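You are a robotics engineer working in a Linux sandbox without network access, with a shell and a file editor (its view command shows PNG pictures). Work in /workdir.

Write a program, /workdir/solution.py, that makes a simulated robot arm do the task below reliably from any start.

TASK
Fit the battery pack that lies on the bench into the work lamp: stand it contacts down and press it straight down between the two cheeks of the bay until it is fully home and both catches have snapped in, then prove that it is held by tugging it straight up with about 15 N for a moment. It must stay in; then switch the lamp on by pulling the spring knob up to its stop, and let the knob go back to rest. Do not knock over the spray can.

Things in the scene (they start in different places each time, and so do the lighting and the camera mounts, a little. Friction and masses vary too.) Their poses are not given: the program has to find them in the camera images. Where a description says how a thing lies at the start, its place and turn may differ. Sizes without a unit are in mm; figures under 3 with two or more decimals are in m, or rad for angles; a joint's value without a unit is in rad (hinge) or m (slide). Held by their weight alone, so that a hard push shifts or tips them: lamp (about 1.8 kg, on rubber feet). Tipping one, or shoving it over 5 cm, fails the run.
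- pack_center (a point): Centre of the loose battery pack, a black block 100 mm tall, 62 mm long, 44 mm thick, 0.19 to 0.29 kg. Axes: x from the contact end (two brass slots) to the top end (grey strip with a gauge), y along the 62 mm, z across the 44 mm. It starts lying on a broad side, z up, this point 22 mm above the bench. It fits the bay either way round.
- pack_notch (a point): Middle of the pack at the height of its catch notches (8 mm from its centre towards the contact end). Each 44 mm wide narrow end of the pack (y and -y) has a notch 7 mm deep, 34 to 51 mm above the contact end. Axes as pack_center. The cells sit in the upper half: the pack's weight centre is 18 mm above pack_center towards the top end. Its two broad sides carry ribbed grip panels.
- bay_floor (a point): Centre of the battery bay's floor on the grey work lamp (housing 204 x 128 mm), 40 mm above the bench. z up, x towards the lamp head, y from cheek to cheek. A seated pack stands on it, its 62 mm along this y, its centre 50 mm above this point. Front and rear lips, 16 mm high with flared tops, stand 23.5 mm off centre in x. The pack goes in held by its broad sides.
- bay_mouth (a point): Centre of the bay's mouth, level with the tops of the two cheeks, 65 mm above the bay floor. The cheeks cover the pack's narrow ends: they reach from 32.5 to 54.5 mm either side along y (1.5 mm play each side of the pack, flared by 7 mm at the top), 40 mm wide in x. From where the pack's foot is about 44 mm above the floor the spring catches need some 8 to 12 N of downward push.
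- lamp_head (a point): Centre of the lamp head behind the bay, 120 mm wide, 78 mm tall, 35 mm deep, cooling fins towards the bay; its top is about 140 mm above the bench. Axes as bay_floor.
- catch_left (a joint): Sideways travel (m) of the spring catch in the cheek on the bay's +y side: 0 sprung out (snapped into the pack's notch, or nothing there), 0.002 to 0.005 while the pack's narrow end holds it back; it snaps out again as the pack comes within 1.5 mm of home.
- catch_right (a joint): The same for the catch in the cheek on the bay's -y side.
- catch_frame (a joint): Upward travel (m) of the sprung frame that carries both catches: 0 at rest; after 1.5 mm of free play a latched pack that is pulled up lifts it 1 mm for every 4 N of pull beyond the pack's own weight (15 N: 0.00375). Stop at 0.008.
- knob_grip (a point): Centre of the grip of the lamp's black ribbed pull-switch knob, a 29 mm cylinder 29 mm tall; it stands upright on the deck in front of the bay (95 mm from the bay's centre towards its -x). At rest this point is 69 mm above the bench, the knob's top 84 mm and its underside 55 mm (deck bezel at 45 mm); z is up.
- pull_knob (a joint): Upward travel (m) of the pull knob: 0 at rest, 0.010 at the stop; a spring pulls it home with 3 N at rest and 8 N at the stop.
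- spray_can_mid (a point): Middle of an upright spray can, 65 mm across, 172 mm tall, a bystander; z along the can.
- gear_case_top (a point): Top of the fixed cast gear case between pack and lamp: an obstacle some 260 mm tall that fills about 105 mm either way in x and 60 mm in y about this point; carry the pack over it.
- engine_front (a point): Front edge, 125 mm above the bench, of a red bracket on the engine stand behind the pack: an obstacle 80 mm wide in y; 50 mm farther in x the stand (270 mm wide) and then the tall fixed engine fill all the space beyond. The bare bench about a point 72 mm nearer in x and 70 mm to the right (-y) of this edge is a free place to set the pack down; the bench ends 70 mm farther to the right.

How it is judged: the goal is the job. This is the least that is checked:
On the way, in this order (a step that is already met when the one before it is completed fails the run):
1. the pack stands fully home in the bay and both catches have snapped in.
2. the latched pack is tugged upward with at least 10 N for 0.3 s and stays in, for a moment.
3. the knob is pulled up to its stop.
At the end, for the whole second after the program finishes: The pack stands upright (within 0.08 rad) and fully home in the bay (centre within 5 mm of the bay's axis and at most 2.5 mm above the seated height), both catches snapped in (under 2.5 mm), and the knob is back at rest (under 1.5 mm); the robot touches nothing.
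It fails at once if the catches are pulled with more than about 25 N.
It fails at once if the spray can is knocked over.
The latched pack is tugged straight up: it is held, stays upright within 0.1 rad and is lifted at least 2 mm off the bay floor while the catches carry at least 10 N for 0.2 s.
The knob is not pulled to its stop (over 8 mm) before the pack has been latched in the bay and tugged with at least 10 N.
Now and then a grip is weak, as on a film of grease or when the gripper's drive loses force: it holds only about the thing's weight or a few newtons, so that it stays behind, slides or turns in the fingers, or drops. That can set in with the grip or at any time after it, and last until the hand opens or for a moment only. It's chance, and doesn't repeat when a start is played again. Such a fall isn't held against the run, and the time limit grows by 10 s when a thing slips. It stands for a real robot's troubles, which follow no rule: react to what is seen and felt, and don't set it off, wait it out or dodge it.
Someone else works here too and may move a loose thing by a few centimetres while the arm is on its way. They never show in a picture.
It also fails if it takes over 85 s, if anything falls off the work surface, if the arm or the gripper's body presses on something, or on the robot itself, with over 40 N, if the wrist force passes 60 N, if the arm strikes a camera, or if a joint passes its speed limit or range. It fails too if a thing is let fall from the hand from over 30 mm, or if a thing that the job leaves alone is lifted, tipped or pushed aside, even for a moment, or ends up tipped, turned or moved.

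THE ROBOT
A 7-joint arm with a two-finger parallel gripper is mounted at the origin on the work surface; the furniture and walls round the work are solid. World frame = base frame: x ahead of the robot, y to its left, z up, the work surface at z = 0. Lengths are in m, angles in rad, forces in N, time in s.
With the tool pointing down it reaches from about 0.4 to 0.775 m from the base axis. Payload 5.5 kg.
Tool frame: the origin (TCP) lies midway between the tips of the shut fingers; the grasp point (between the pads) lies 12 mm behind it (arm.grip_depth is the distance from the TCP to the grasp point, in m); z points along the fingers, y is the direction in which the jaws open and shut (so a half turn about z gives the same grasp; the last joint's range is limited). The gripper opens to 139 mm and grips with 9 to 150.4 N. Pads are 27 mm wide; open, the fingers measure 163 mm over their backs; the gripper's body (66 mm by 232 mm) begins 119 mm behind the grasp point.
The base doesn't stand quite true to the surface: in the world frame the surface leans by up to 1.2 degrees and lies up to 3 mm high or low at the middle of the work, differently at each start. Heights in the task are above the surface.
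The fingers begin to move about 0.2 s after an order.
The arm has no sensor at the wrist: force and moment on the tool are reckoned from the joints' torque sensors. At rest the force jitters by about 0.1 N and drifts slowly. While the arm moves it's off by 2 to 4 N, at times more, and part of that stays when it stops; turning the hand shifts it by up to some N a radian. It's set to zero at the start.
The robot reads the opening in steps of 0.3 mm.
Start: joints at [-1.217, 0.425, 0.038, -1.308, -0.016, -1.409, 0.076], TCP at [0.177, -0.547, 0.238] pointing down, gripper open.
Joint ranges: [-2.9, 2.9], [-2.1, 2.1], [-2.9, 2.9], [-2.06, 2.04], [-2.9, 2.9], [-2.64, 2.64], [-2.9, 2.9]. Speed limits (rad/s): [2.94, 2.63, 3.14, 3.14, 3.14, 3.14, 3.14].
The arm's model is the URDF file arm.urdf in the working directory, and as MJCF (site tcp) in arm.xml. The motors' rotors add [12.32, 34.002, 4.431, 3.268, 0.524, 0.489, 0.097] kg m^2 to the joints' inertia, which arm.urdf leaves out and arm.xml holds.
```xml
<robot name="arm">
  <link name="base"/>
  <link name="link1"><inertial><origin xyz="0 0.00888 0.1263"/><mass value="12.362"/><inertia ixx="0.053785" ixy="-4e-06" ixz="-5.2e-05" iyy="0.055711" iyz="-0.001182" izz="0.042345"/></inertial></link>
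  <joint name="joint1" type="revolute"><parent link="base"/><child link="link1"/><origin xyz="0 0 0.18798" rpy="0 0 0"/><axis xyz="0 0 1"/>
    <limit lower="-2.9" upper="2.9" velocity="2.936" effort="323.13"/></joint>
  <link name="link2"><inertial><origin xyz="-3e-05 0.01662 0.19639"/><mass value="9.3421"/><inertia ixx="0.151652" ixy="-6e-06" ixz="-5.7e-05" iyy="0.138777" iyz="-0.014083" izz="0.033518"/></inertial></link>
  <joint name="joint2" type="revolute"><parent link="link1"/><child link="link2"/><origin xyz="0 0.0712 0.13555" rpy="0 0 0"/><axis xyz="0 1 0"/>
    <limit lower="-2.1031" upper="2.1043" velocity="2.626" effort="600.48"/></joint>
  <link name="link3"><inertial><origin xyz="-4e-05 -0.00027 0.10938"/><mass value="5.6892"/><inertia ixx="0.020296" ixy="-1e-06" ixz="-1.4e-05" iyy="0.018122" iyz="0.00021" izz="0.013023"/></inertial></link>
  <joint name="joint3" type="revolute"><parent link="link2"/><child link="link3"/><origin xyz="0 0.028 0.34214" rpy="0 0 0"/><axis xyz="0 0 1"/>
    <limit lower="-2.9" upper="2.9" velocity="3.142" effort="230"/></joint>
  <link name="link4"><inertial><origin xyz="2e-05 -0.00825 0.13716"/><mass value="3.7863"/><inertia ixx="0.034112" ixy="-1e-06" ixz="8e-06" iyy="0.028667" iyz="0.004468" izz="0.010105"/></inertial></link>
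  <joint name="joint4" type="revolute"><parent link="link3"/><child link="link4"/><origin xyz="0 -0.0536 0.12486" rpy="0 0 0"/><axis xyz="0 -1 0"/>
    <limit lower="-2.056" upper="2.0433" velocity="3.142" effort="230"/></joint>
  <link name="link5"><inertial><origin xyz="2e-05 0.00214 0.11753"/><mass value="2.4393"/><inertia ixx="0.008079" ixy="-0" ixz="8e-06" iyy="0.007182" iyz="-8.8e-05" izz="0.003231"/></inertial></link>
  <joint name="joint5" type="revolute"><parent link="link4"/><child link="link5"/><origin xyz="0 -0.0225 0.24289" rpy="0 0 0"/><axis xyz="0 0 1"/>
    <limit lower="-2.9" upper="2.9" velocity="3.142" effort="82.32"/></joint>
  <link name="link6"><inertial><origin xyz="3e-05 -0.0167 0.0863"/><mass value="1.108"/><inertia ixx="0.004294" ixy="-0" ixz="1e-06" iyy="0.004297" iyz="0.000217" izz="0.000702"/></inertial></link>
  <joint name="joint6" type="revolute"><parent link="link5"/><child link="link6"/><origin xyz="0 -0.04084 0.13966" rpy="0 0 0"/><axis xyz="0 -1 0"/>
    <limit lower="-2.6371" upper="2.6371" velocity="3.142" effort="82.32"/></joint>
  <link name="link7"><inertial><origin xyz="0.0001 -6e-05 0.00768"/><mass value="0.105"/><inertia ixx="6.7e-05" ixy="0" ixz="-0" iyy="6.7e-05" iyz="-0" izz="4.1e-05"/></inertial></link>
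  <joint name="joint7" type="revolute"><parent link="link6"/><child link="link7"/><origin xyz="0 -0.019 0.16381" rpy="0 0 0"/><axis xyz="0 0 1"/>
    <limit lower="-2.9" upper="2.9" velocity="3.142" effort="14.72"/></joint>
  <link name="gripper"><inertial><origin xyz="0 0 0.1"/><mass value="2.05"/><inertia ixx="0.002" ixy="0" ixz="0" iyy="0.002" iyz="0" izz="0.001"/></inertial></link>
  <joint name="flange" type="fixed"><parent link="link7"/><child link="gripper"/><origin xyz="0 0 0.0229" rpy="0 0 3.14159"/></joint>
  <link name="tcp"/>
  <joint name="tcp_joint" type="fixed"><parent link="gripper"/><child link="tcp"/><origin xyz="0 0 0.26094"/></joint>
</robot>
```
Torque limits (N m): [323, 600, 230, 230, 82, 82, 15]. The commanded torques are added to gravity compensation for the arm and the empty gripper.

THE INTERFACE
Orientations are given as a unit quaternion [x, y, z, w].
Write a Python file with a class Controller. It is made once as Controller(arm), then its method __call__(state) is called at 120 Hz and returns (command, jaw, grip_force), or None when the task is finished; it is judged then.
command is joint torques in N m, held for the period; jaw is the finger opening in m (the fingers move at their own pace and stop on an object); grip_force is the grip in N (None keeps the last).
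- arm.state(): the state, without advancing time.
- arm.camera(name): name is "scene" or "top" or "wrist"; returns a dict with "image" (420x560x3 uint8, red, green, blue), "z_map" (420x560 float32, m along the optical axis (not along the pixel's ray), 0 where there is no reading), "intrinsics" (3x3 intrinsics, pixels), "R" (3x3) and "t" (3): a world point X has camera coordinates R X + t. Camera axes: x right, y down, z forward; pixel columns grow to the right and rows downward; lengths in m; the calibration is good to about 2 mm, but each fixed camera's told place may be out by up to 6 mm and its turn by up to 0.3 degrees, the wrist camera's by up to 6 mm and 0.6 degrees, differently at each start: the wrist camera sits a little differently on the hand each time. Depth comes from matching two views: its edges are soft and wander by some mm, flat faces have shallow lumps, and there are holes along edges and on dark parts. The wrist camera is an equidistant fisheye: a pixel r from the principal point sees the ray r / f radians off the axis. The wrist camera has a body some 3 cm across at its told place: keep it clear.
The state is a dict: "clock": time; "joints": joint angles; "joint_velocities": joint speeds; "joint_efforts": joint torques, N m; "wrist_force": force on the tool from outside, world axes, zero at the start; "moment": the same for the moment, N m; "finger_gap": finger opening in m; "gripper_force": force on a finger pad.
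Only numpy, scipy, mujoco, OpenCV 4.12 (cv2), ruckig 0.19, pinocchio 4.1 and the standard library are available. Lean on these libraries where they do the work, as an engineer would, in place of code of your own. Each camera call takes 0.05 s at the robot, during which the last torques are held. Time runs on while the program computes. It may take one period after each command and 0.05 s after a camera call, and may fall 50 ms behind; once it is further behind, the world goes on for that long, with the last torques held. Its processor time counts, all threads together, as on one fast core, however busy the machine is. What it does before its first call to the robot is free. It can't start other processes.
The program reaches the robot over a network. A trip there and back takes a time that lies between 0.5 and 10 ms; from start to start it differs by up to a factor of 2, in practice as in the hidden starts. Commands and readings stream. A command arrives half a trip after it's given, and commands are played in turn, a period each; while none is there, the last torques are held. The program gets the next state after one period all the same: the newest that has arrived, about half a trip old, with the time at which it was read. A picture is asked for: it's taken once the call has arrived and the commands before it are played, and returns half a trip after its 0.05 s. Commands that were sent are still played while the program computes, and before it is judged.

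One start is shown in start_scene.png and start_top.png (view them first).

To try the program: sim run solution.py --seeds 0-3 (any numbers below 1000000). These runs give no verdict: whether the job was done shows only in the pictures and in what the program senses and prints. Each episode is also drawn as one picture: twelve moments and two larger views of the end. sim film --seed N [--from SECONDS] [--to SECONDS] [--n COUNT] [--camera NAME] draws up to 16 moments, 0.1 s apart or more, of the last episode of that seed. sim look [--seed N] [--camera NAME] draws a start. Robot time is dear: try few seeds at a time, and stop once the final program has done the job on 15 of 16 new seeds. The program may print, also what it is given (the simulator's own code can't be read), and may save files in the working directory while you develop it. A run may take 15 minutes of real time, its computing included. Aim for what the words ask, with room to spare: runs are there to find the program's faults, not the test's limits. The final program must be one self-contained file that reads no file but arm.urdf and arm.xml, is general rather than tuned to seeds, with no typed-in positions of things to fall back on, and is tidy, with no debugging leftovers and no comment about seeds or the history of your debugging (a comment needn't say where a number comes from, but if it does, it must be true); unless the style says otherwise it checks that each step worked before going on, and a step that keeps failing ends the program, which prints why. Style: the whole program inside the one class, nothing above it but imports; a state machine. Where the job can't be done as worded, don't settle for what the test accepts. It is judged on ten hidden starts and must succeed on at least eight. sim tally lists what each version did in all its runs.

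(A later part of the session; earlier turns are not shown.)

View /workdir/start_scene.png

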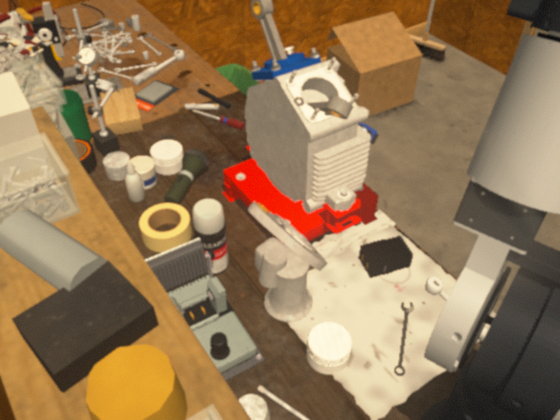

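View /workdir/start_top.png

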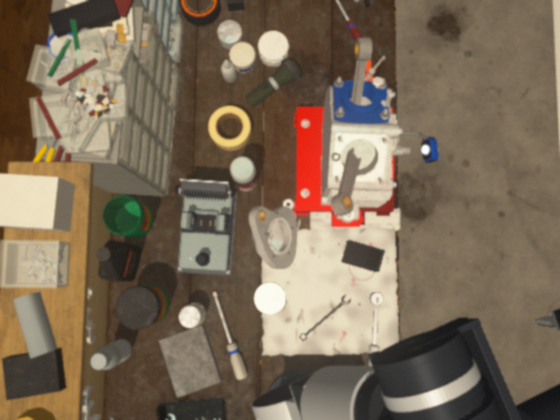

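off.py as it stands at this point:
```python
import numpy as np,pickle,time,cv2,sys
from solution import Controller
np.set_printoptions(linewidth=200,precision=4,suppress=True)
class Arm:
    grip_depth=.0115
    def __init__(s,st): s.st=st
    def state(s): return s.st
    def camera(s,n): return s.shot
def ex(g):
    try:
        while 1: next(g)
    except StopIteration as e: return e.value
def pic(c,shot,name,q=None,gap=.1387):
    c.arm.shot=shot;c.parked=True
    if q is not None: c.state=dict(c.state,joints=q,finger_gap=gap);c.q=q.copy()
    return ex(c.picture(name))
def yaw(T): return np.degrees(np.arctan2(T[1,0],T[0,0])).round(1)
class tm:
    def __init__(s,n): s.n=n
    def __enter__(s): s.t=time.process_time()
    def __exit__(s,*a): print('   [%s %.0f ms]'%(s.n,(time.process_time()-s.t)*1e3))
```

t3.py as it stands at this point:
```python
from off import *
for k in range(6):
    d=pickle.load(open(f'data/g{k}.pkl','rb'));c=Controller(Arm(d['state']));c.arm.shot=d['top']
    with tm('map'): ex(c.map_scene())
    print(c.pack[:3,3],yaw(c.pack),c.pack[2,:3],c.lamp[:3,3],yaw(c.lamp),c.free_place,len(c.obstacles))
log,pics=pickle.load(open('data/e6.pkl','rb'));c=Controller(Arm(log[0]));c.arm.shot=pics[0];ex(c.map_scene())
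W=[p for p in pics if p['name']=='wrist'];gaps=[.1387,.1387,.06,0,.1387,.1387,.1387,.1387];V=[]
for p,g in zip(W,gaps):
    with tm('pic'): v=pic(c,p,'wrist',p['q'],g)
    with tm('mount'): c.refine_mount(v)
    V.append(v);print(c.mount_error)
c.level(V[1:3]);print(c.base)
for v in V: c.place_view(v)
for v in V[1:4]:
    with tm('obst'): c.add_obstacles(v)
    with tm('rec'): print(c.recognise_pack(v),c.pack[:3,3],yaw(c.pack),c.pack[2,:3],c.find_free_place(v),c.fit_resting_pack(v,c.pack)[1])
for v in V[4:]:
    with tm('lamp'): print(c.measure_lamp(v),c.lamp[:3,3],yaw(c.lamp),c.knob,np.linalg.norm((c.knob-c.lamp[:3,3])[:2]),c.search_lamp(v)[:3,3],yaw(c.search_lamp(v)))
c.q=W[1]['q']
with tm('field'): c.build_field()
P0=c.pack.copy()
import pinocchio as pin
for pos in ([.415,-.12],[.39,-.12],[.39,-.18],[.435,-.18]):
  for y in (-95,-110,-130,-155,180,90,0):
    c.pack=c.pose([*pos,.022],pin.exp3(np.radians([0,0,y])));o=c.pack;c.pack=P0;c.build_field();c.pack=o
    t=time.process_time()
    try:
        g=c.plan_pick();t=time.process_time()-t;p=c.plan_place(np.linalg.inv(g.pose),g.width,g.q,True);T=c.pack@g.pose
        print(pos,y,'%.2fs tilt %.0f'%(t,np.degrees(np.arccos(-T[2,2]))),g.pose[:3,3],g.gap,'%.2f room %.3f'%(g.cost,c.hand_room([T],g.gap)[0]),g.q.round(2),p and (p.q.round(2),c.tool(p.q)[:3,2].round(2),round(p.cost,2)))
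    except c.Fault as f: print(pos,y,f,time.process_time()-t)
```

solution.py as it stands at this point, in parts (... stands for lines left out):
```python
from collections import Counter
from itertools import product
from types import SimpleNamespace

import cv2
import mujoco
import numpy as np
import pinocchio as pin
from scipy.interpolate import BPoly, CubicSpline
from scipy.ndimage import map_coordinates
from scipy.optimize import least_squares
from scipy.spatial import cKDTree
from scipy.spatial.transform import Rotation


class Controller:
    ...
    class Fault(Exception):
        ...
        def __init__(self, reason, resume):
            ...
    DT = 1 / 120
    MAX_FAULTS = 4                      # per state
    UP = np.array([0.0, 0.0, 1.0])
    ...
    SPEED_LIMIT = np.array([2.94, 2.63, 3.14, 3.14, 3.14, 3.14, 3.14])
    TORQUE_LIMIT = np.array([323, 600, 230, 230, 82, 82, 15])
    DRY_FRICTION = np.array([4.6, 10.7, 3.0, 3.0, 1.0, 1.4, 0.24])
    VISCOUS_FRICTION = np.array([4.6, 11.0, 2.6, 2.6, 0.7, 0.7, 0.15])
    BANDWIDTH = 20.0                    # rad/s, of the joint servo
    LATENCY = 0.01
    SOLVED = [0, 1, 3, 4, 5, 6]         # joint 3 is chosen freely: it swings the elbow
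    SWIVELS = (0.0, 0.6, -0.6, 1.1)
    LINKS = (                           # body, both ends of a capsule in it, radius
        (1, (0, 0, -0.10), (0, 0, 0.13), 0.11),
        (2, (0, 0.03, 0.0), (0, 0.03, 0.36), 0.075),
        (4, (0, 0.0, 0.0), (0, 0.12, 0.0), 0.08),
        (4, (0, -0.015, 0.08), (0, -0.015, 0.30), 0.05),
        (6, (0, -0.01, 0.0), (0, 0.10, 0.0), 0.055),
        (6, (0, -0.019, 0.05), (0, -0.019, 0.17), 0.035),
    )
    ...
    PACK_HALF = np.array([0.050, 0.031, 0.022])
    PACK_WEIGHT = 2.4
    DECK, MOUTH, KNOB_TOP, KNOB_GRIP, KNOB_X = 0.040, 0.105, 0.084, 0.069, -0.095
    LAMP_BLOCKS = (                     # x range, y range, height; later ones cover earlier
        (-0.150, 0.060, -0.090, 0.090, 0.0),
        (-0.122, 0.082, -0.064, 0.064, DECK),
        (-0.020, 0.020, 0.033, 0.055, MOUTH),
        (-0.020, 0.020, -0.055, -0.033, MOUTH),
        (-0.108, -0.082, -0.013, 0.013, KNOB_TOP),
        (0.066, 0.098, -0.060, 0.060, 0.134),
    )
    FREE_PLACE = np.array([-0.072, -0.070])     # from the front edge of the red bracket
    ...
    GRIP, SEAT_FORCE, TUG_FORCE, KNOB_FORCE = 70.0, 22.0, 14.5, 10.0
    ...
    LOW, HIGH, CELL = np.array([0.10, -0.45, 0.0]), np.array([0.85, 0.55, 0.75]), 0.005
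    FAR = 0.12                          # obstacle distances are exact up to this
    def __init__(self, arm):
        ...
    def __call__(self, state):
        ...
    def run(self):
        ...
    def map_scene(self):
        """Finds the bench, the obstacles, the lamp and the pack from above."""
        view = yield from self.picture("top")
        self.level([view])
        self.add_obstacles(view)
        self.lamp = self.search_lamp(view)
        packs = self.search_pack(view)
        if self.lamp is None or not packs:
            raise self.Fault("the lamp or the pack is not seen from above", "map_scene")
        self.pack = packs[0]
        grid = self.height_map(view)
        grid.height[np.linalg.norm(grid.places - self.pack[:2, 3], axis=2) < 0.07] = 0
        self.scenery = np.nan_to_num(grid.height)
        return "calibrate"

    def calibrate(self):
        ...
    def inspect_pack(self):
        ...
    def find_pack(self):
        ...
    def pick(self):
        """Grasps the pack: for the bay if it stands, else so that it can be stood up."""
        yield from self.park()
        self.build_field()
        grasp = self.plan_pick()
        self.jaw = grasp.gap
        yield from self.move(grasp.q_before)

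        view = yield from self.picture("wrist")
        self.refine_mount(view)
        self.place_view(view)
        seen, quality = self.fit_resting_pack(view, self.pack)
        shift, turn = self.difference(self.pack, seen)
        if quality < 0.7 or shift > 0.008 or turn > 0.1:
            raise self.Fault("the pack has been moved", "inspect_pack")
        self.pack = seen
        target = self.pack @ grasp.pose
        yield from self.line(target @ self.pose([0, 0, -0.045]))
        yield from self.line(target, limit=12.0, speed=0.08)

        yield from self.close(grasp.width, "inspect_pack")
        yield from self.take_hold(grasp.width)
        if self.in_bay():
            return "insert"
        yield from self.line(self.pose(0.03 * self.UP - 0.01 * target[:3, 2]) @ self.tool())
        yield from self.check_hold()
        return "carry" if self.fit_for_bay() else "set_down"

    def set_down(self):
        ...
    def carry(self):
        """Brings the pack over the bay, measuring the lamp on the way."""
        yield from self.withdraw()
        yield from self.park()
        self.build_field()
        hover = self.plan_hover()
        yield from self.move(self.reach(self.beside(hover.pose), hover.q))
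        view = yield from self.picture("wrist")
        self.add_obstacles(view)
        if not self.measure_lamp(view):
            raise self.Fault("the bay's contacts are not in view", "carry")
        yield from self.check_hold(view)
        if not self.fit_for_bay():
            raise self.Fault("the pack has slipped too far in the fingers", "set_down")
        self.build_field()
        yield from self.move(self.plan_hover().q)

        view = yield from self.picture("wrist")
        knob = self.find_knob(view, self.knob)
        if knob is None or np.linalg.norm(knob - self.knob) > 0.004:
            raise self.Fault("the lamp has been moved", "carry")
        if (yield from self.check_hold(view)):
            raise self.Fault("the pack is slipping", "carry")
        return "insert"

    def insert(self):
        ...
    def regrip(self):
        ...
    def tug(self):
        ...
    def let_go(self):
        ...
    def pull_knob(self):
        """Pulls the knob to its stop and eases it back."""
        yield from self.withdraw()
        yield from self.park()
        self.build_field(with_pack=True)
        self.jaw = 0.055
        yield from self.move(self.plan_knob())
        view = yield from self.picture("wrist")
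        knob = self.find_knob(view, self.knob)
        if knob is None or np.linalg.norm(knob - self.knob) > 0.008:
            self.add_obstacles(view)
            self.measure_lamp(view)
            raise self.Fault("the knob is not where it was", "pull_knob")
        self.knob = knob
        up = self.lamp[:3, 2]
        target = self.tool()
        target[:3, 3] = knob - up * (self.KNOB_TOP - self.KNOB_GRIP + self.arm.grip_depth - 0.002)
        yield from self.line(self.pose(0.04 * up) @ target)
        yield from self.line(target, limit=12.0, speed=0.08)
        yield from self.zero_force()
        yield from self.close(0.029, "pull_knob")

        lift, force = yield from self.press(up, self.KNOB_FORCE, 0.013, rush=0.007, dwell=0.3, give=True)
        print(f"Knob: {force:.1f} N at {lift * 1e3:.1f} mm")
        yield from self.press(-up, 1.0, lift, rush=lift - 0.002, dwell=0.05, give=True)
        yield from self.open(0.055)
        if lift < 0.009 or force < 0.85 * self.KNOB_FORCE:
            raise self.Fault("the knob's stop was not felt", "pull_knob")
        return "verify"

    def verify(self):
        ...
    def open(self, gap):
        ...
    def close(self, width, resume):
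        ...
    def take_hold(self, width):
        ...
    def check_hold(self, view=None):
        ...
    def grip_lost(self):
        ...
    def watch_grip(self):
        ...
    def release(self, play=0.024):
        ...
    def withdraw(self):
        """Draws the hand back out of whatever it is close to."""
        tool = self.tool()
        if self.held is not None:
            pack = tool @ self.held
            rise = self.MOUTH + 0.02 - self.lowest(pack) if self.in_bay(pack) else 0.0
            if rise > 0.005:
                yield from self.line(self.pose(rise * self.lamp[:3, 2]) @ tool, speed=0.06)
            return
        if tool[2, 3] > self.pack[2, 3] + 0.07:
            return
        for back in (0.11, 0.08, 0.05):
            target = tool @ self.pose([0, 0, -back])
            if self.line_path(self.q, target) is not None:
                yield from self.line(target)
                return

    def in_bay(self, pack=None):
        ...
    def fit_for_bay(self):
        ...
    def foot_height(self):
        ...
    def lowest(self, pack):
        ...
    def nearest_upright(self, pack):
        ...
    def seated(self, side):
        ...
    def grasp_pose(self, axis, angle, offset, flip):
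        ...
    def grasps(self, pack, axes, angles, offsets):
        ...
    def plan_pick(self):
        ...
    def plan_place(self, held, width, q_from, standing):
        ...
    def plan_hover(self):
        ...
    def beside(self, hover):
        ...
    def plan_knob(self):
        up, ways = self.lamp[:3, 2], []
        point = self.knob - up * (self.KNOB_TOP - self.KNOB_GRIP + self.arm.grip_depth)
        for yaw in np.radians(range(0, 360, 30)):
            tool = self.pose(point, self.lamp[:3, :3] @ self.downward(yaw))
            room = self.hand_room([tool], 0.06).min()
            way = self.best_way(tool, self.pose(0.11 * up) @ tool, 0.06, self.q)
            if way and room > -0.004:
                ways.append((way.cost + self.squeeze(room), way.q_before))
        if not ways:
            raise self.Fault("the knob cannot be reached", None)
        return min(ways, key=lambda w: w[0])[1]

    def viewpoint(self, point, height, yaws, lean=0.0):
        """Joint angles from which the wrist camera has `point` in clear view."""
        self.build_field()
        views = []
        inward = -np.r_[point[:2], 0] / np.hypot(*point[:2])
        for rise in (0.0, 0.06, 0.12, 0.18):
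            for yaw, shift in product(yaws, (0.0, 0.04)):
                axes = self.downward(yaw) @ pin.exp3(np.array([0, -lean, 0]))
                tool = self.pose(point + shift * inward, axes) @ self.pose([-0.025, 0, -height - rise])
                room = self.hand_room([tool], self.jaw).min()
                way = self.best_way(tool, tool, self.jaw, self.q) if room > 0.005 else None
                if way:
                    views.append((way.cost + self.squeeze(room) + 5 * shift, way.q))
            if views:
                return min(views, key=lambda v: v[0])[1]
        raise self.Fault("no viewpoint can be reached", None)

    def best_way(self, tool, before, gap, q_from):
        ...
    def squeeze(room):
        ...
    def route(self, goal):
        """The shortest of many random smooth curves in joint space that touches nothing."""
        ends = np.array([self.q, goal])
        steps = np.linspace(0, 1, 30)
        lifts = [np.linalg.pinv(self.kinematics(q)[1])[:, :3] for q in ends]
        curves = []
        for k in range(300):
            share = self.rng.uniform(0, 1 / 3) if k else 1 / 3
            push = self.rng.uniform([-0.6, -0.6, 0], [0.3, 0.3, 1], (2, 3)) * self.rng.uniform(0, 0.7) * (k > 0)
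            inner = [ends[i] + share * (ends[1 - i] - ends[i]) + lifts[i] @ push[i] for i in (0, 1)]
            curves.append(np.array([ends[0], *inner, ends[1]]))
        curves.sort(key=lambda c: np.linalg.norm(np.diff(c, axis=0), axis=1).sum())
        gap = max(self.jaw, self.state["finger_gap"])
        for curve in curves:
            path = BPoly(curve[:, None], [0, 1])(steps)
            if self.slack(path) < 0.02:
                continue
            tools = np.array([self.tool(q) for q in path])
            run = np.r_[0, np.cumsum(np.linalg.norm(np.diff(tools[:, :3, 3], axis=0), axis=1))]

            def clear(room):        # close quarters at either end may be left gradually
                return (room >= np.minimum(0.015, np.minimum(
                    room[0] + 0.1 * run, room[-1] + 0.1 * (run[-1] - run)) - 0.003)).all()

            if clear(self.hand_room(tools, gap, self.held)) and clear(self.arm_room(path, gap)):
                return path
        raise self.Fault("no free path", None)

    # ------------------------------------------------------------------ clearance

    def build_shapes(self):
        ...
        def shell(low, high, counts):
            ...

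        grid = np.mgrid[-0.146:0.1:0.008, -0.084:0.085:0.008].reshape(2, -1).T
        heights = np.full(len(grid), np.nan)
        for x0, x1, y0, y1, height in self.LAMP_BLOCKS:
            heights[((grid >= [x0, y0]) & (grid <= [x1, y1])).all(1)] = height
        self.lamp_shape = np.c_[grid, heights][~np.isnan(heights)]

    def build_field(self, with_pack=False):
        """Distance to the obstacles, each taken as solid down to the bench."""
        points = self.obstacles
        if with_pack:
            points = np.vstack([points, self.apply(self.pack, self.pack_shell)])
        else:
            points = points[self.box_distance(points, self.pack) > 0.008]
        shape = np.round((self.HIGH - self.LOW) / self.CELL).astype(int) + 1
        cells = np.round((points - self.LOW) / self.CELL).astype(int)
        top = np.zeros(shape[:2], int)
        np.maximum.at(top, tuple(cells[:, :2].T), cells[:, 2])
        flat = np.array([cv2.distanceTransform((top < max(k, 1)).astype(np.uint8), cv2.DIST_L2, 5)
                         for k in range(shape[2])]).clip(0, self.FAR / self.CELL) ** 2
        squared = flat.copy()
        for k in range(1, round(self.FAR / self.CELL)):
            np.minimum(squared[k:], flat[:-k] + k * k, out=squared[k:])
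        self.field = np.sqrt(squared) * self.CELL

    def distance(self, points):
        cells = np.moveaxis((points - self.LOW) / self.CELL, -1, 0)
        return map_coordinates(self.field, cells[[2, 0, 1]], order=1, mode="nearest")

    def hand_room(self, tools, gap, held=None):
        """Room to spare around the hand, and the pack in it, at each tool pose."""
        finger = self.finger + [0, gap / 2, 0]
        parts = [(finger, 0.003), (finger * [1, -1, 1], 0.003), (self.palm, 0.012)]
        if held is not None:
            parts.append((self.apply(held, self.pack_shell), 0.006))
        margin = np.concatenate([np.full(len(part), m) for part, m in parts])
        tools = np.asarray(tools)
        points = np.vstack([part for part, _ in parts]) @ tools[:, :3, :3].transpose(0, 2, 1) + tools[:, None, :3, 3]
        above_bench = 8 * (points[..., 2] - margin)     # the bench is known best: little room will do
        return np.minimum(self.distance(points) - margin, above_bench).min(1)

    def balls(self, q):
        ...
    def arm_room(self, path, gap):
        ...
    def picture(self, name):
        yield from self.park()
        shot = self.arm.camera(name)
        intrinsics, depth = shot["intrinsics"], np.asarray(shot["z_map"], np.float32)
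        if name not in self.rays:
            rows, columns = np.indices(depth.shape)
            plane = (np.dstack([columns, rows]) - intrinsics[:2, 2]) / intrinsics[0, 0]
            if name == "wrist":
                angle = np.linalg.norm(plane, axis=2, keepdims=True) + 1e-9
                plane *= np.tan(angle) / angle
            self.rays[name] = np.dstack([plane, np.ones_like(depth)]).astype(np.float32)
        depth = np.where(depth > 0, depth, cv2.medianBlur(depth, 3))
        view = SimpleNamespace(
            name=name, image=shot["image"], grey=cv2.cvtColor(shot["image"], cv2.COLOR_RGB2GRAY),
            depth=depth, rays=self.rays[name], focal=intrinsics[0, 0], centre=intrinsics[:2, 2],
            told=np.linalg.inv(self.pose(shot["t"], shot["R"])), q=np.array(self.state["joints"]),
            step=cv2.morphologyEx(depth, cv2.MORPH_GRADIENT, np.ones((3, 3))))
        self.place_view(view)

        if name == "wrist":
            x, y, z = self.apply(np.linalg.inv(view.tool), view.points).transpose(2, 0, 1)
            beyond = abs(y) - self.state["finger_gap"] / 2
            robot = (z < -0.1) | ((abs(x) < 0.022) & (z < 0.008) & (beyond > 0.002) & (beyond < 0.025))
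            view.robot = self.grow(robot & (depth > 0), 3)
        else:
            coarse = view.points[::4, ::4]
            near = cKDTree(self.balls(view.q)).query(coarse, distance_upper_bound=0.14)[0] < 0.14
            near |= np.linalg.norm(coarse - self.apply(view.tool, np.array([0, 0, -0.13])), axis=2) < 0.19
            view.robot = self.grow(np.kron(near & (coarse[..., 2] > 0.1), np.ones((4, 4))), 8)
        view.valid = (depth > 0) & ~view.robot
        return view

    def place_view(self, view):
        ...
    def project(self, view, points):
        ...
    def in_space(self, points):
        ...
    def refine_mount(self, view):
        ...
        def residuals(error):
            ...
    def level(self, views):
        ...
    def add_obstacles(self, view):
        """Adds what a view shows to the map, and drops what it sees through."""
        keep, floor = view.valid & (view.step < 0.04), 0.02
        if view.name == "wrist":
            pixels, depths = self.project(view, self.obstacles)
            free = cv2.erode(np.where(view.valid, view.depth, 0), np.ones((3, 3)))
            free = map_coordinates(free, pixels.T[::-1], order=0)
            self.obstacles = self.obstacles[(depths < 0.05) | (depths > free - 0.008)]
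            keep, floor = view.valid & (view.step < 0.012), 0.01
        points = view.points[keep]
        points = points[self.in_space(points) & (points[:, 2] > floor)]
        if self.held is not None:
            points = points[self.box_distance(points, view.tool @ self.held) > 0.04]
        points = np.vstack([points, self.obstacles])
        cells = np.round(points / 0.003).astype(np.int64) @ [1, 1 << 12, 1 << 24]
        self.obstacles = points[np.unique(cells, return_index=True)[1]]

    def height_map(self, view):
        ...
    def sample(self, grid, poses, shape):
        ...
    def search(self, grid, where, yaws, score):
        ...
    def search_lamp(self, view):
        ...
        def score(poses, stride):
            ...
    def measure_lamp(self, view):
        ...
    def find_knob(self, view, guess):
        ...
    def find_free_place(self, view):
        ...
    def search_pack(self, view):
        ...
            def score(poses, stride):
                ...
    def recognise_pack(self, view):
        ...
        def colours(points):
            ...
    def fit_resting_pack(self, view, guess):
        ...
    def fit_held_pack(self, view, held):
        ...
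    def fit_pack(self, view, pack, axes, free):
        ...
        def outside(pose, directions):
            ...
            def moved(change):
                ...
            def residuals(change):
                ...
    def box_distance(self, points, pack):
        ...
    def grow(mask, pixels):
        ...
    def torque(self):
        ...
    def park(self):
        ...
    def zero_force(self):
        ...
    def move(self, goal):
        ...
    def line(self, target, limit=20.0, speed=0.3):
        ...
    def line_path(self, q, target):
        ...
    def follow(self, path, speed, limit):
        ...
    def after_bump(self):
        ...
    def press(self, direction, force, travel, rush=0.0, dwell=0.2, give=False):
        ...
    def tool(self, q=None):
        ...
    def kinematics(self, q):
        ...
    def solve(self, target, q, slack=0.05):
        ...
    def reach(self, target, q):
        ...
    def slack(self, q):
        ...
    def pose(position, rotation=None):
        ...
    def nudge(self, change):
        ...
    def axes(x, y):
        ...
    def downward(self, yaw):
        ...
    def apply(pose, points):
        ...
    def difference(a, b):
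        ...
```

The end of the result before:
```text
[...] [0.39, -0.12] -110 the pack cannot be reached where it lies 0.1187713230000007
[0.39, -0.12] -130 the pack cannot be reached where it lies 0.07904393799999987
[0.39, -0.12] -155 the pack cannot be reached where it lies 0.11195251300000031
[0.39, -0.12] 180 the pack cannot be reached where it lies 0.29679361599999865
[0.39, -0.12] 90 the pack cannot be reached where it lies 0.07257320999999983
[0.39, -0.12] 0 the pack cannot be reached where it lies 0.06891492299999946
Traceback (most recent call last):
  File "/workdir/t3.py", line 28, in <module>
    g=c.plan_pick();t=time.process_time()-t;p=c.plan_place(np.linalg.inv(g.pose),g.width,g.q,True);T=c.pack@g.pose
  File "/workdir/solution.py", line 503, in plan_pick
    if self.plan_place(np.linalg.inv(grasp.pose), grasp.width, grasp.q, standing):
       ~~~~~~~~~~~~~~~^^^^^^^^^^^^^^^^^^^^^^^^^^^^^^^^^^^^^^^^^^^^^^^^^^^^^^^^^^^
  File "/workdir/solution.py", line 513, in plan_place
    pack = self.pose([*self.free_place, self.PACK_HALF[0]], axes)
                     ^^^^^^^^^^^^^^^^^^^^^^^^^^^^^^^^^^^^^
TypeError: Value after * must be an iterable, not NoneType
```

```bash
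cd /workdir; sed -i 's/^c.q=W\[1\]/c.free_place=c.find_free_place(V[1]);c.q=W[1]/' t3.py; cat >> off.py <<'E'
def showfield(c,fn='a.png'):
    top=(c.field<1e-6).sum(0)*c.CELL
    im=cv2.applyColorMap((np.sqrt(np.clip(top[::-1,::-1]/.5,0,1))*255).astype(np.uint8),cv2.COLORMAP_TURBO)
    cv2.imwrite(fn,cv2.resize(im,None,fx=6,fy=6,interpolation=0))
E
sed -i 's/^P0=c.pack.copy()/showfield(c);P0=c.pack.copy()/' t3.py
python - <<'E'
s=open('solution.py').read()
a=s.index("        flat = np.array([cv2.dist");b=s.index("    def distance(")
s=s[:a]+'''        far = round(self.FAR / self.CELL)
        layers = (cv2.distanceTransform((top < max(k, 1)).astype(np.uint8), cv2.DIST_L2, 5) for k in range(shape[2]))
        flat = np.array([(np.minimum(layer, far) ** 2 + 0.5).astype(np.int16) for layer in layers])
        squared = flat.copy()
        for k in range(1, far):
            np.minimum(squared[k:], flat[:-k] + k * k, out=squared[k:])
        self.field = np.sqrt(squared, dtype=np.float32) * self.CELL

'''+s[b:]
open('solution.py','w').write(s)
E
OMP_NUM_THREADS=1 python t3.py | tail -29
```

View /workdir/a.png

```text
   [field 373 ms]
[0.415, -0.12] -95 the pack cannot be reached where it lies 0.06679376399999981
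[0.415, -0.12] -110 the pack cannot be reached where it lies 0.06706833800000034
[0.415, -0.12] -130 the pack cannot be reached where it lies 0.06768771700000009
[0.415, -0.12] -155 the pack cannot be reached where it lies 0.08655664399999985
[0.415, -0.12] 180 the pack cannot be reached where it lies 0.1288332160000003
[0.415, -0.12] 90 the pack cannot be reached where it lies 0.06864609699999935
[0.415, -0.12] 0 the pack cannot be reached where it lies 0.06836376600000005
[0.39, -0.12] -95 the pack cannot be reached where it lies 0.07348427400000013
[0.39, -0.12] -110 the pack cannot be reached where it lies 0.07813037699999903
[0.39, -0.12] -130 the pack cannot be reached where it lies 0.07860585100000073
[0.39, -0.12] -155 the pack cannot be reached where it lies 0.11819469599999977
[0.39, -0.12] 180 the pack cannot be reached where it lies 0.288831901
[0.39, -0.12] 90 the pack cannot be reached where it lies 0.06929320800000127
[0.39, -0.12] 0 the pack cannot be reached where it lies 0.06736605400000073
[0.39, -0.18] -95 0.68s tilt 60 [ 0.008   0.     -0.0007] 0.086 1.47 room 0.015 [-0.97  1.1   0.   -1.21  0.58 -1.73 -2.63] None
[0.39, -0.18] -110 0.65s tilt 60 [ 0.008   0.     -0.0007] 0.086 1.81 room 0.010 [-1.09  1.01  0.   -1.45  0.68 -1.55 -2.64] None
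[0.39, -0.18] -130 0.63s tilt 60 [ 0.008   0.     -0.0007] 0.086 2.49 room 0.004 [-1.25  0.9   0.   -1.76  0.85 -1.33 -2.71] None
[0.39, -0.18] -155 the pack cannot be reached where it lies 0.06745463400000062
[0.39, -0.18] 180 the pack cannot be reached where it lies 0.09908716999999889
[0.39, -0.18] 90 the pack cannot be reached where it lies 0.07587063500000113
[0.39, -0.18] 0 the pack cannot be reached where it lies 0.06858949899999978
[0.435, -0.18] -95 the pack cannot be reached where it lies 0.06755293500000015
[0.435, -0.18] -110 the pack cannot be reached where it lies 0.07077426599999903
[0.435, -0.18] -130 the pack cannot be reached where it lies 0.27799868399999994
[0.435, -0.18] -155 the pack cannot be reached where it lies 0.0784784700000003
[0.435, -0.18] 180 the pack cannot be reached where it lies 0.06738858000000114
[0.435, -0.18] 90 the pack cannot be reached where it lies 0.0665782770000014
[0.435, -0.18] 0 the pack cannot be reached where it lies 0.06845514499999972
```

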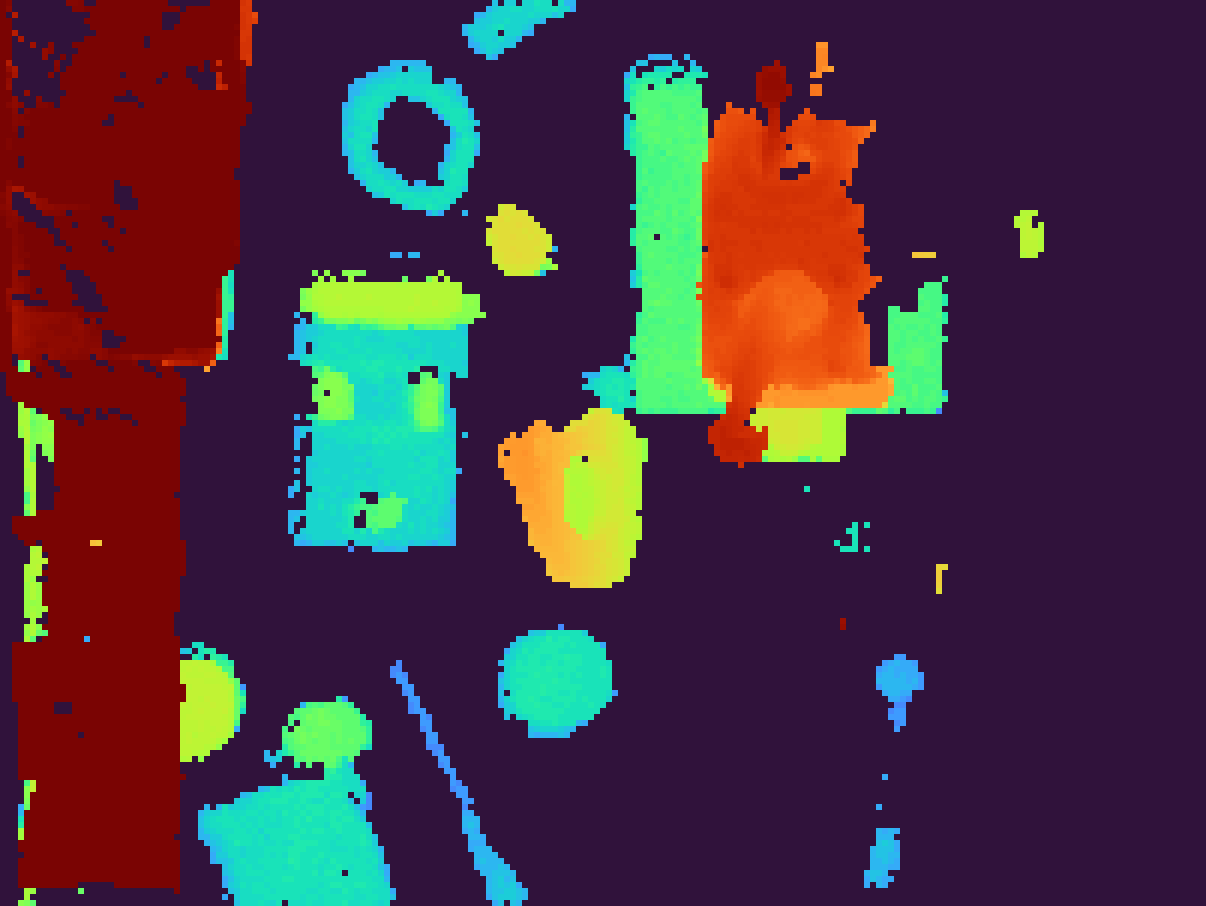

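```bash
cd /workdir; cat > ed.py <<'E'
s=open('solution.py').read()
def R(a,b,n=1):
    global s
    assert s.count(a)==n,(s.count(a),a); s=s.replace(a,b)
def B(a,b,new):
    global s
    i=s.index(a);j=s.index(b,i);s=s[:i]+new+s[j:]
def W(): open('solution.py','w').write(s)
E
python - <<'E'
from ed import *
R("import map_coordinates","import grey_closing, grey_opening, map_coordinates")
B("    def build_field","        shape = np.round",'''    def build_field(self):
        """Distance to the obstacles other than the pack, each taken as solid down to the bench."""
        points = self.obstacles = self.obstacles[self.box_distance(self.obstacles, self.pack) > 0.009]
''')
R("""cells[:, 2])
""","""cells[:, 2])
        top = grey_opening(grey_closing(top, 2), 2).astype(np.uint8)    # without pinholes and specks
""")
R("(top < max(k, 1)).astype(np.uint8), cv2.DIST_L2, 5) for k in range(shape[2]))","np.uint8(top < max(k, 1)), cv2.DIST_L2, 5) for k in range(shape[2]))")
R("self.build_field(with_pack=True)","self.build_field()")
R("def hand_room(self, tools, gap, held=None):\n        \"\"\"Room to spare around the hand, and the pack in it, at each tool pose.\"\"\"","def hand_room(self, tools, gap, mind_pack=False):\n        \"\"\"Room to spare around the hand at each tool pose; the pack, held or not, counts if asked.\"\"\"")
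R("""        if held is not None:
            parts.append((self.apply(held, self.pack_shell), 0.006))""","""        if mind_pack and self.held is not None:
            parts.append((self.apply(self.held, self.pack_shell), 0.006))""")
R("""        above_bench = 8""","""        distance = self.distance(points)
        if mind_pack and self.held is None:
            distance = np.minimum(distance, self.box_distance(points, self.pack))
        above_bench = 8""")
R("np.minimum(self.distance(points) - margin, above","np.minimum(distance - margin, above")
R("self.hand_room(tools, gap, self.held)","self.hand_room(tools, gap, True)")
R("room = self.hand_room([tool], 0.06).min()","room = self.hand_room([tool], 0.06, True).min()")
R("room = self.hand_room([tool], self.jaw).min()","room = self.hand_room([tool], self.jaw, True).min()")
R("(abs(x) < 0.022) & (z < 0.008) & (beyond > 0.002) & (beyond < 0.025)","(abs(x) < 0.024) & (z < 0.012) & (beyond > 0.001) & (beyond < 0.03)")
R("""        if self.held is not None:
            points = points[self.box_d""","""        points = points[(abs(self.apply(np.linalg.inv(view.tool), points)) > [0.05, 0.13, 0.04]).any(1)]
        if self.held is not None:
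            points = points[self.box_d""")
R("""        self.scenery = np.nan_to_num(grid.height)
""","""        self.scenery = np.nan_to_num(grid.height)
        self.obstacles = self.obstacles[self.box_distance(self.obstacles, self.pack) > 0.025]
""")
R("""        grid.height[np.linalg.norm(grid.places - self.pack[:2, 3], axis=2) < 0.07] = 0
""","""        grid.height[(np.linalg.norm(grid.places - self.pack[:2, 3], axis=2) < 0.07) & (grid.height < 0.06)] = 0
""")
W()
E
sed -i 's/o=c.pack;c.pack=P0;c.build_field();c.pack=o/0/' t3.py
OMP_NUM_THREADS=1 python t3.py | tail -29
cat > t5.py <<'E'
from off import *
import cProfile,pstats
log,pics=pickle.load(open('data/e6.pkl','rb'));c=Controller(Arm(log[0]));c.arm.shot=pics[0];ex(c.map_scene())
W=[p for p in pics if p['name']=='wrist']
pr=cProfile.Profile();pr.enable()
for p in W[1:3]:
    v=pic(c,p,'wrist',p['q']);c.refine_mount(v);c.add_obstacles(v);c.recognise_pack(v);c.build_field()
pr.disable();pstats.Stats(pr).sort_stats('tottime').print_stats(14)
E
OMP_NUM_THREADS=1 python t5.py
```

```text
   [field 141 ms]
[0.415, -0.12] -95 0.09s tilt 45 [ 0.0099  0.     -0.0031] 0.074 2.81 room 0.003 [-0.8   0.84  0.   -1.53  0.56 -1.39 -2.56] (array([-0.83,  0.84,  0.  , -1.37,  0.48, -1.57,  0.58]), array([ 0.  ,  0.71, -0.71]), np.float64(1.02))
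[0.415, -0.12] -110 0.13s tilt 35 [ 0.0284  0.     -0.0044] 0.086 1.93 room 0.011 [-0.82  0.63  0.   -1.79  0.59 -1.11 -2.41] (array([-0.88,  0.96,  0.  , -1.23,  0.55, -1.75,  0.56]), array([-0.  ,  0.82, -0.57]), np.float64(1.0))
[0.415, -0.12] -130 0.13s tilt 35 [ 0.0204  0.     -0.0044] 0.086 1.30 room 0.023 [-0.47  0.73 -0.6  -1.89  1.07 -1.19 -2.58] (array([-0.88,  0.98,  0.  , -1.23,  0.54, -1.74,  0.56]), array([ 0.  ,  0.82, -0.57]), np.float64(1.06))
[0.415, -0.12] -155 0.26s tilt 5 [ 0.034   0.     -0.0065] 0.086 2.87 room 0.026 [ 0.15  0.54 -0.6  -1.96  0.53 -0.75 -1.21] (array([-0.97,  1.41,  0.  , -0.82,  0.78, -2.2 ,  0.61]), array([-0.  ,  1.  , -0.09]), np.float64(0.88))
[0.415, -0.12] 180 0.41s tilt 5 [ 0.026   0.     -0.0065] 0.086 3.87 room 0.012 [ 0.23  0.53 -0.6  -1.99  0.49 -0.69  2.47] (array([-0.97,  1.43,  0.  , -0.81,  0.77, -2.2 , -2.54]), array([ 0.  ,  1.  , -0.09]), np.float64(1.53))
[0.415, -0.12] 90 the pack cannot be reached where it lies 0.06802320399999928
[0.415, -0.12] 0 the pack cannot be reached where it lies 0.1618538969999994
[0.39, -0.12] -95 0.09s tilt 45 [ 0.0189  0.     -0.0031] 0.086 1.15 room 0.021 [-0.84  0.82  0.   -1.56  0.54 -1.39 -2.59] (array([-0.83,  0.83,  0.  , -1.37,  0.48, -1.58,  0.59]), array([ 0.  ,  0.71, -0.71]), np.float64(1.03))
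[0.39, -0.12] -110 0.08s tilt 35 [ 0.0114  0.     -0.0044] 0.086 0.65 room 0.025 [-0.83  0.6   0.   -1.86  0.6  -1.08 -2.43] (array([-0.88,  0.99,  0.  , -1.23,  0.54, -1.73,  0.55]), array([ 0.  ,  0.82, -0.57]), np.float64(1.0))
[0.39, -0.12] -130 0.08s tilt 35 [ 0.0114  0.     -0.0044] 0.086 1.09 room 0.037 [-0.49  0.71 -0.6  -1.93  1.06 -1.18 -2.62] (array([-0.88,  0.99,  0.  , -1.23,  0.54, -1.73,  0.55]), array([ 0.  ,  0.82, -0.57]), np.float64(1.07))
[0.39, -0.12] -155 0.50s tilt 5 [ 0.017   0.     -0.0065] 0.086 2.69 room 0.040 [ 0.16  0.52 -0.6  -1.99  0.52 -0.73  1.94] (array([-0.97,  1.45,  0.  , -0.8 ,  0.77, -2.2 , -2.54]), array([ 0.  ,  1.  , -0.09]), np.float64(1.41))
[0.39, -0.12] 180 the pack cannot be reached where it lies 0.5026341859999999
[0.39, -0.12] 90 the pack cannot be reached where it lies 0.10098968500000005
[0.39, -0.12] 0 the pack cannot be reached where it lies 0.2835737920000003
[0.39, -0.18] -95 0.11s tilt 35 [ 0.0114  0.     -0.0044] 0.086 0.69 room 0.025 [-0.82  0.74  0.   -1.57  0.44 -1.3  -2.52] (array([-0.88,  0.99,  0.  , -1.23,  0.54, -1.73,  0.55]), array([ 0.  ,  0.82, -0.57]), np.float64(1.0))
[0.39, -0.18] -110 0.14s tilt 35 [ 0.0114  0.     -0.0044] 0.086 0.76 room 0.022 [-0.9   0.66  0.   -1.72  0.54 -1.17 -2.44] (array([-0.88,  0.99,  0.  , -1.23,  0.54, -1.73,  0.55]), array([ 0.  ,  0.82, -0.57]), np.float64(0.99))
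[0.39, -0.18] -130 0.11s tilt 35 [ 0.0114  0.     -0.0044] 0.086 0.81 room 0.027 [-0.59  0.78 -0.6  -1.8   1.02 -1.25 -2.61] (array([-0.88,  0.99,  0.  , -1.23,  0.54, -1.73,  0.55]), array([ 0.  ,  0.82, -0.57]), np.float64(1.06))
[0.39, -0.18] -155 0.20s tilt 15 [ 0.015   0.     -0.0061] 0.086 1.31 room 0.051 [-0.16  0.52 -0.6  -2.    0.78 -0.76 -1.72] (array([-0.95,  1.29,  0.  , -0.94,  0.68, -2.05,  0.56]), array([ 0.  ,  0.97, -0.26]), np.float64(0.94))
[0.39, -0.18] 180 0.36s tilt 5 [ 0.034   0.     -0.0065] 0.086 1.83 room 0.041 [ 0.06  0.51 -0.6  -2.    0.49 -0.7  -0.85] (array([-0.97,  1.41,  0.  , -0.82,  0.78, -2.2 ,  0.61]), array([-0.  ,  1.  , -0.09]), np.float64(0.84))
[0.39, -0.18] 90 the pack cannot be reached where it lies 0.266679431
[0.39, -0.18] 0 the pack cannot be reached where it lies 0.31121404499999983
[0.435, -0.18] -95 0.14s tilt 35 [ 0.0114  0.     -0.0044] 0.086 1.00 room 0.017 [-0.77  0.79  0.   -1.47  0.46 -1.33 -2.46] (array([-0.88,  0.99,  0.  , -1.23,  0.54, -1.73,  0.55]), array([ 0.  ,  0.82, -0.57]), np.float64(0.98))
[0.435, -0.18] -110 0.16s tilt 35 [ 0.0114  0.     -0.0044] 0.086 0.81 room 0.020 [-0.84  0.7   0.   -1.64  0.56 -1.19 -2.37] (array([-0.88,  0.99,  0.  , -1.23,  0.54, -1.73,  0.55]), array([ 0.  ,  0.82, -0.57]), np.float64(0.97))
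[0.435, -0.18] -130 0.12s tilt 35 [ 0.0114  0.     -0.0044] 0.086 0.64 room 0.030 [-0.91  0.58  0.   -1.87  0.72 -0.98 -2.28] (array([-0.88,  0.99,  0.  , -1.23,  0.54, -1.73,  0.55]), array([ 0.  ,  0.82, -0.57]), np.float64(0.98))
[0.435, -0.18] -155 0.14s tilt 15 [ 0.015   0.     -0.0061] 0.086 0.94 room 0.052 [-0.12  0.58 -0.6  -1.9   0.79 -0.79 -1.64] (array([-0.95,  1.29,  0.  , -0.94,  0.68, -2.05,  0.56]), array([ 0.  ,  0.97, -0.26]), np.float64(0.91))
[0.435, -0.18] 180 0.30s tilt 5 [ 0.034   0.     -0.0065] 0.086 2.96 room 0.035 [ 0.07  0.58 -0.6  -1.9   0.52 -0.75 -0.82] (array([-0.97,  1.41,  0.  , -0.82,  0.78, -2.2 ,  0.61]), array([-0.  ,  1.  , -0.09]), np.float64(0.81))
[0.435, -0.18] 90 the pack cannot be reached where it lies 0.1133017039999995
[0.435, -0.18] 0 the pack cannot be reached where it lies 0.10664233199999984
         73722 function calls (73587 primitive calls) in 1.281 seconds

   Ordered by: internal time
   List reduced from 381 to 14 due to restriction <14>

   ncalls  tottime  percall  cumtime  percall filename:lineno(function)
        2    0.244    0.122    0.371    0.186 /workdir/solution.py:654(build_field)
     2936    0.198    0.000    0.198    0.000 {method 'reduce' of 'numpy.ufunc' objects}
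        2    0.182    0.091    0.182    0.091 {method 'detectAndCompute' of 'cv2.Feature2D' objects}
      302    0.078    0.000    0.078    0.000 {distanceTransform}
      410    0.071    0.000    0.194    0.000 /workdir/solution.py:1015(outside)
      412    0.049    0.000    0.147    0.000 /workdir/solution.py:1051(box_distance)
      510    0.029    0.000    0.029    0.000 /workdir/solution.py:1249(apply)
        6    0.024    0.004    0.047    0.008 /workdir/solution.py:752(in_space)
        2    0.023    0.012    0.049    0.024 /workdir/solution.py:813(height_map)
        2    0.023    0.011    0.058    0.029 /workdir/solution.py:795(add_obstacles)
      406    0.015    0.000    0.022    0.000 /workdir/solution.py:1036(moved)
      410    0.015    0.000    0.015    0.000 {convexHull}
```

```bash
cd /workdir; wc solution.py; cat > devtail.py <<'E'


import pickle, os, time, traceback
Base = Controller
class Controller(Base):
    def __init__(s, arm):
        s.log=[];s.pics=[];s.now='';s.ev=[]
        np.set_printoptions(linewidth=200,precision=4,suppress=True)
        class A:
            grip_depth=arm.grip_depth
            state=staticmethod(arm.state)
            @staticmethod
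            def camera(n):
                c=arm.camera(n)
                s.pics.append(dict(c,name=n,q=s.state['joints'],gap=s.state['finger_gap'],t_=s.state['clock'],now=s.now,base=s.base.copy(),mount=s.mount_error.copy(),held=s.held,pack=s.pack,lamp=s.lamp));return c
        super().__init__(A)
        for n in 'map_scene calibrate inspect_pack find_pack pick set_down carry insert regrip tug let_go pull_knob verify'.split():
            def w(n=n,f=getattr(s,n)):
                s.now=n;s.ev.append((n,round(s.state['clock'],1)));return f()
            setattr(s,n,w)
    def P(s,*a):
        if VERBOSE: print('  %.1f %s'%(s.state['clock'],s.now),*a)
    def fit_held_pack(s,v,h):
        r=super().fit_held_pack(v,h);s.P('held fit',(r[0][:3,3]-h[:3,3])*1e3,'%.1f deg q %.2f'%(np.degrees(s.difference(r[0],h)[1]),r[1]));return r
    def fit_resting_pack(s,v,h):
        r=super().fit_resting_pack(v,h);s.P('rest fit',r[0][:3,3],(r[0][:3,3]-h[:3,3])*1e3,'%.1f deg q %.2f'%(np.degrees(s.difference(r[0],h)[1]),r[1]),r[0][:3,0].round(2));return r
    def measure_lamp(s,v):
        r=super().measure_lamp(v);s.P('lamp',r,s.lamp[:3,3],'%.1f'%np.degrees(np.arctan2(s.lamp[1,0],s.lamp[0,0])),s.knob,'mount',s.mount_error*1e3,[len(m[1]) for m in s.matches]);return r
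    def find_knob(s,v,g):
        r=super().find_knob(v,g);s.P('knob',None if r is None else (r-g)*1e3);return r
    def press(s,d,f,t,**k):
        p=s.tool(s.state['joints'])[:3,3]
        r=yield from super().press(d,f,t,**k);s.P('press %.1f N max %.1f mm -> %.1f mm %.1f N'%(f,t*1e3,r[0]*1e3,r[1]),(s.tool(s.state['joints'])[:3,3]-p)[:2]*1e3,'foot %.1f'%(s.foot_height()*1e3) if s.held is not None else '');return r
    def __call__(s,st):
        try: r=super().__call__(st)
        except Exception: traceback.print_exc();print(traceback.format_exc());r=None
        if r is None or st['clock']>93:
            print(' '.join('%s@%s'%e for e in s.ev));print('friction',(s.friction/s.DRY_FRICTION).round(2))
            fn='data/r%d_%d.pkl'%(time.time()%1e6,os.getpid());print(fn)
            pickle.dump((s.log,s.pics),open(fn,'wb'));return None
        r=s.inject(r)
        s.log.append(dict(st,tau=r[0],qr=s.q.copy(),qdr=s.qd.copy(),jaw=s.jaw,now=s.now,tare=s.tare,base=s.base,parked=s.parked))
        return r
    def inject(s,r): return r
VERBOSE=1
E
cat solution.py devtail.py > dev.py; sim run dev.py --seeds 1
```

```text
 1256  7034 63340 solution.py
seed 1: ran (46.25 s, 2.63 s of it while the program computed)
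  peaks (forces smoothed over 0.04 s; joint_speed as a share of its limit): {'wrist_N': 20.76, 'joint_speed': 0.55}
  printed:
      3.7 calibrate rest fit [ 0.4165 -0.1346  0.0206] [ 1.4818 -0.5761 -0.5189] 2.3 deg q 1.00 [0.5  0.86 0.  ]
      6.4 pick rest fit [ 0.4155 -0.1359  0.0202] [-0.9765 -1.313  -0.3391] 1.4 deg q 1.00 [-0.48 -0.88 -0.  ]
      8.6 pick held fit [-1.5055  0.     -1.3856] 0.4 deg q 1.00
      9.2 pick held fit [-1.6923  0.     -1.52  ] 0.4 deg q 1.00
      13.1 set_down held fit [-1.5718 -0.     -1.3697] 0.3 deg q 1.00
      15.1 set_down press 7.0 N max 55.0 mm -> 26.4 mm 7.4 N [-0.1191  0.216 ] foot -41.6
      15.3 set_down press 2.5 N max 2.0 mm -> -0.0 mm 3.0 N [-0.0253  0.0032] foot -41.6
      17.9 inspect_pack rest fit [ 0.402  -0.1761  0.0481] [ 0.9678  1.8667 -1.1378] 0.2 deg q 1.00 [ 0. -0.  1.]
      19.1 pick rest fit [ 0.4    -0.1763  0.0475] [-1.9983 -0.1408 -0.6319] 0.1 deg q 0.99 [-0.  0.  1.]
      21.3 pick held fit [-0.1671  0.     -0.2121] 0.5 deg q 1.00
      21.9 pick held fit [-0.215   0.     -0.0239] 0.5 deg q 0.99
      25.2 carry knob [ 0.1945 -1.3247 -2.2754]
      25.2 carry lamp True [ 0.5219  0.2303 -0.0017] -1.4 [0.4283 0.2327 0.0817] mount [ 5.1786 -2.592   0.8469  2.2727  0.8928  4.7223] [5, 26, 0, 5, 35, 9]
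      25.2 carry held fit [-0.3975  0.     -0.1738] 1.0 deg q 1.00
      26.1 carry knob [0.3682 0.2162 0.0738]
      26.1 carry held fit [-0.174  -0.     -0.1832] 0.6 deg q 1.00
      33.0 insert press 22.0 N max 92.0 mm -> 87.3 mm 22.6 N [-0.1732  0.0446] foot -1.0
      33.2 insert press 2.0 N max 0.0 mm -> -0.1 mm 2.6 N [-0.5468 -0.0194] foot -0.1
      33.3 insert held fit [-0.9844 -0.     -0.3844] 1.3 deg q 1.00
      34.9 tug press 14.5 N max 8.0 mm -> 5.0 mm 14.1 N [-0.2447  0.0289] foot 5.0
    Tug: 14.1 N at 5.0 mm
      36.4 tug press 2.0 N max 5.0 mm -> 4.7 mm 1.2 N [ 0.1672 -0.1345] foot -0.1
      36.5 tug held fit [-0.0512  0.      0.0307] 0.1 deg q 0.99
      38.8 pull_knob knob [-1.3823  0.6311  0.0983]
      42.8 pull_knob press 10.0 N max 13.0 mm -> 10.1 mm 10.2 N [-0.0048  0.0214] 
    Knob: 10.2 N at 10.1 mm
      43.6 pull_knob press 1.0 N max 10.1 mm -> 9.9 mm -3.6 N [ 0.0055 -0.0101] 
      44.7 verify knob [-0.1459  0.1022 -0.0529]
      44.7 verify rest fit [0.5207 0.2299 0.0878] [-0.3925 -0.5254 -0.3305] 1.2 deg q 1.00 [-0. -0.  1.]
    Done after 44.7 s
    map_scene@0.0 calibrate@0.0 pick@3.7 set_down@9.2 inspect_pack@15.7 pick@17.9 carry@21.9 insert@26.1 tug@33.3 let_go@36.5 pull_knob@37.6 verify@43.9
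    friction [1.1  1.16 0.97 1.14 1.05 1.16 1.15]
    data/r219131_1598.pkl
seed 1 drawn, picture: /workdir/pics/film_8_1.png
1 run
```

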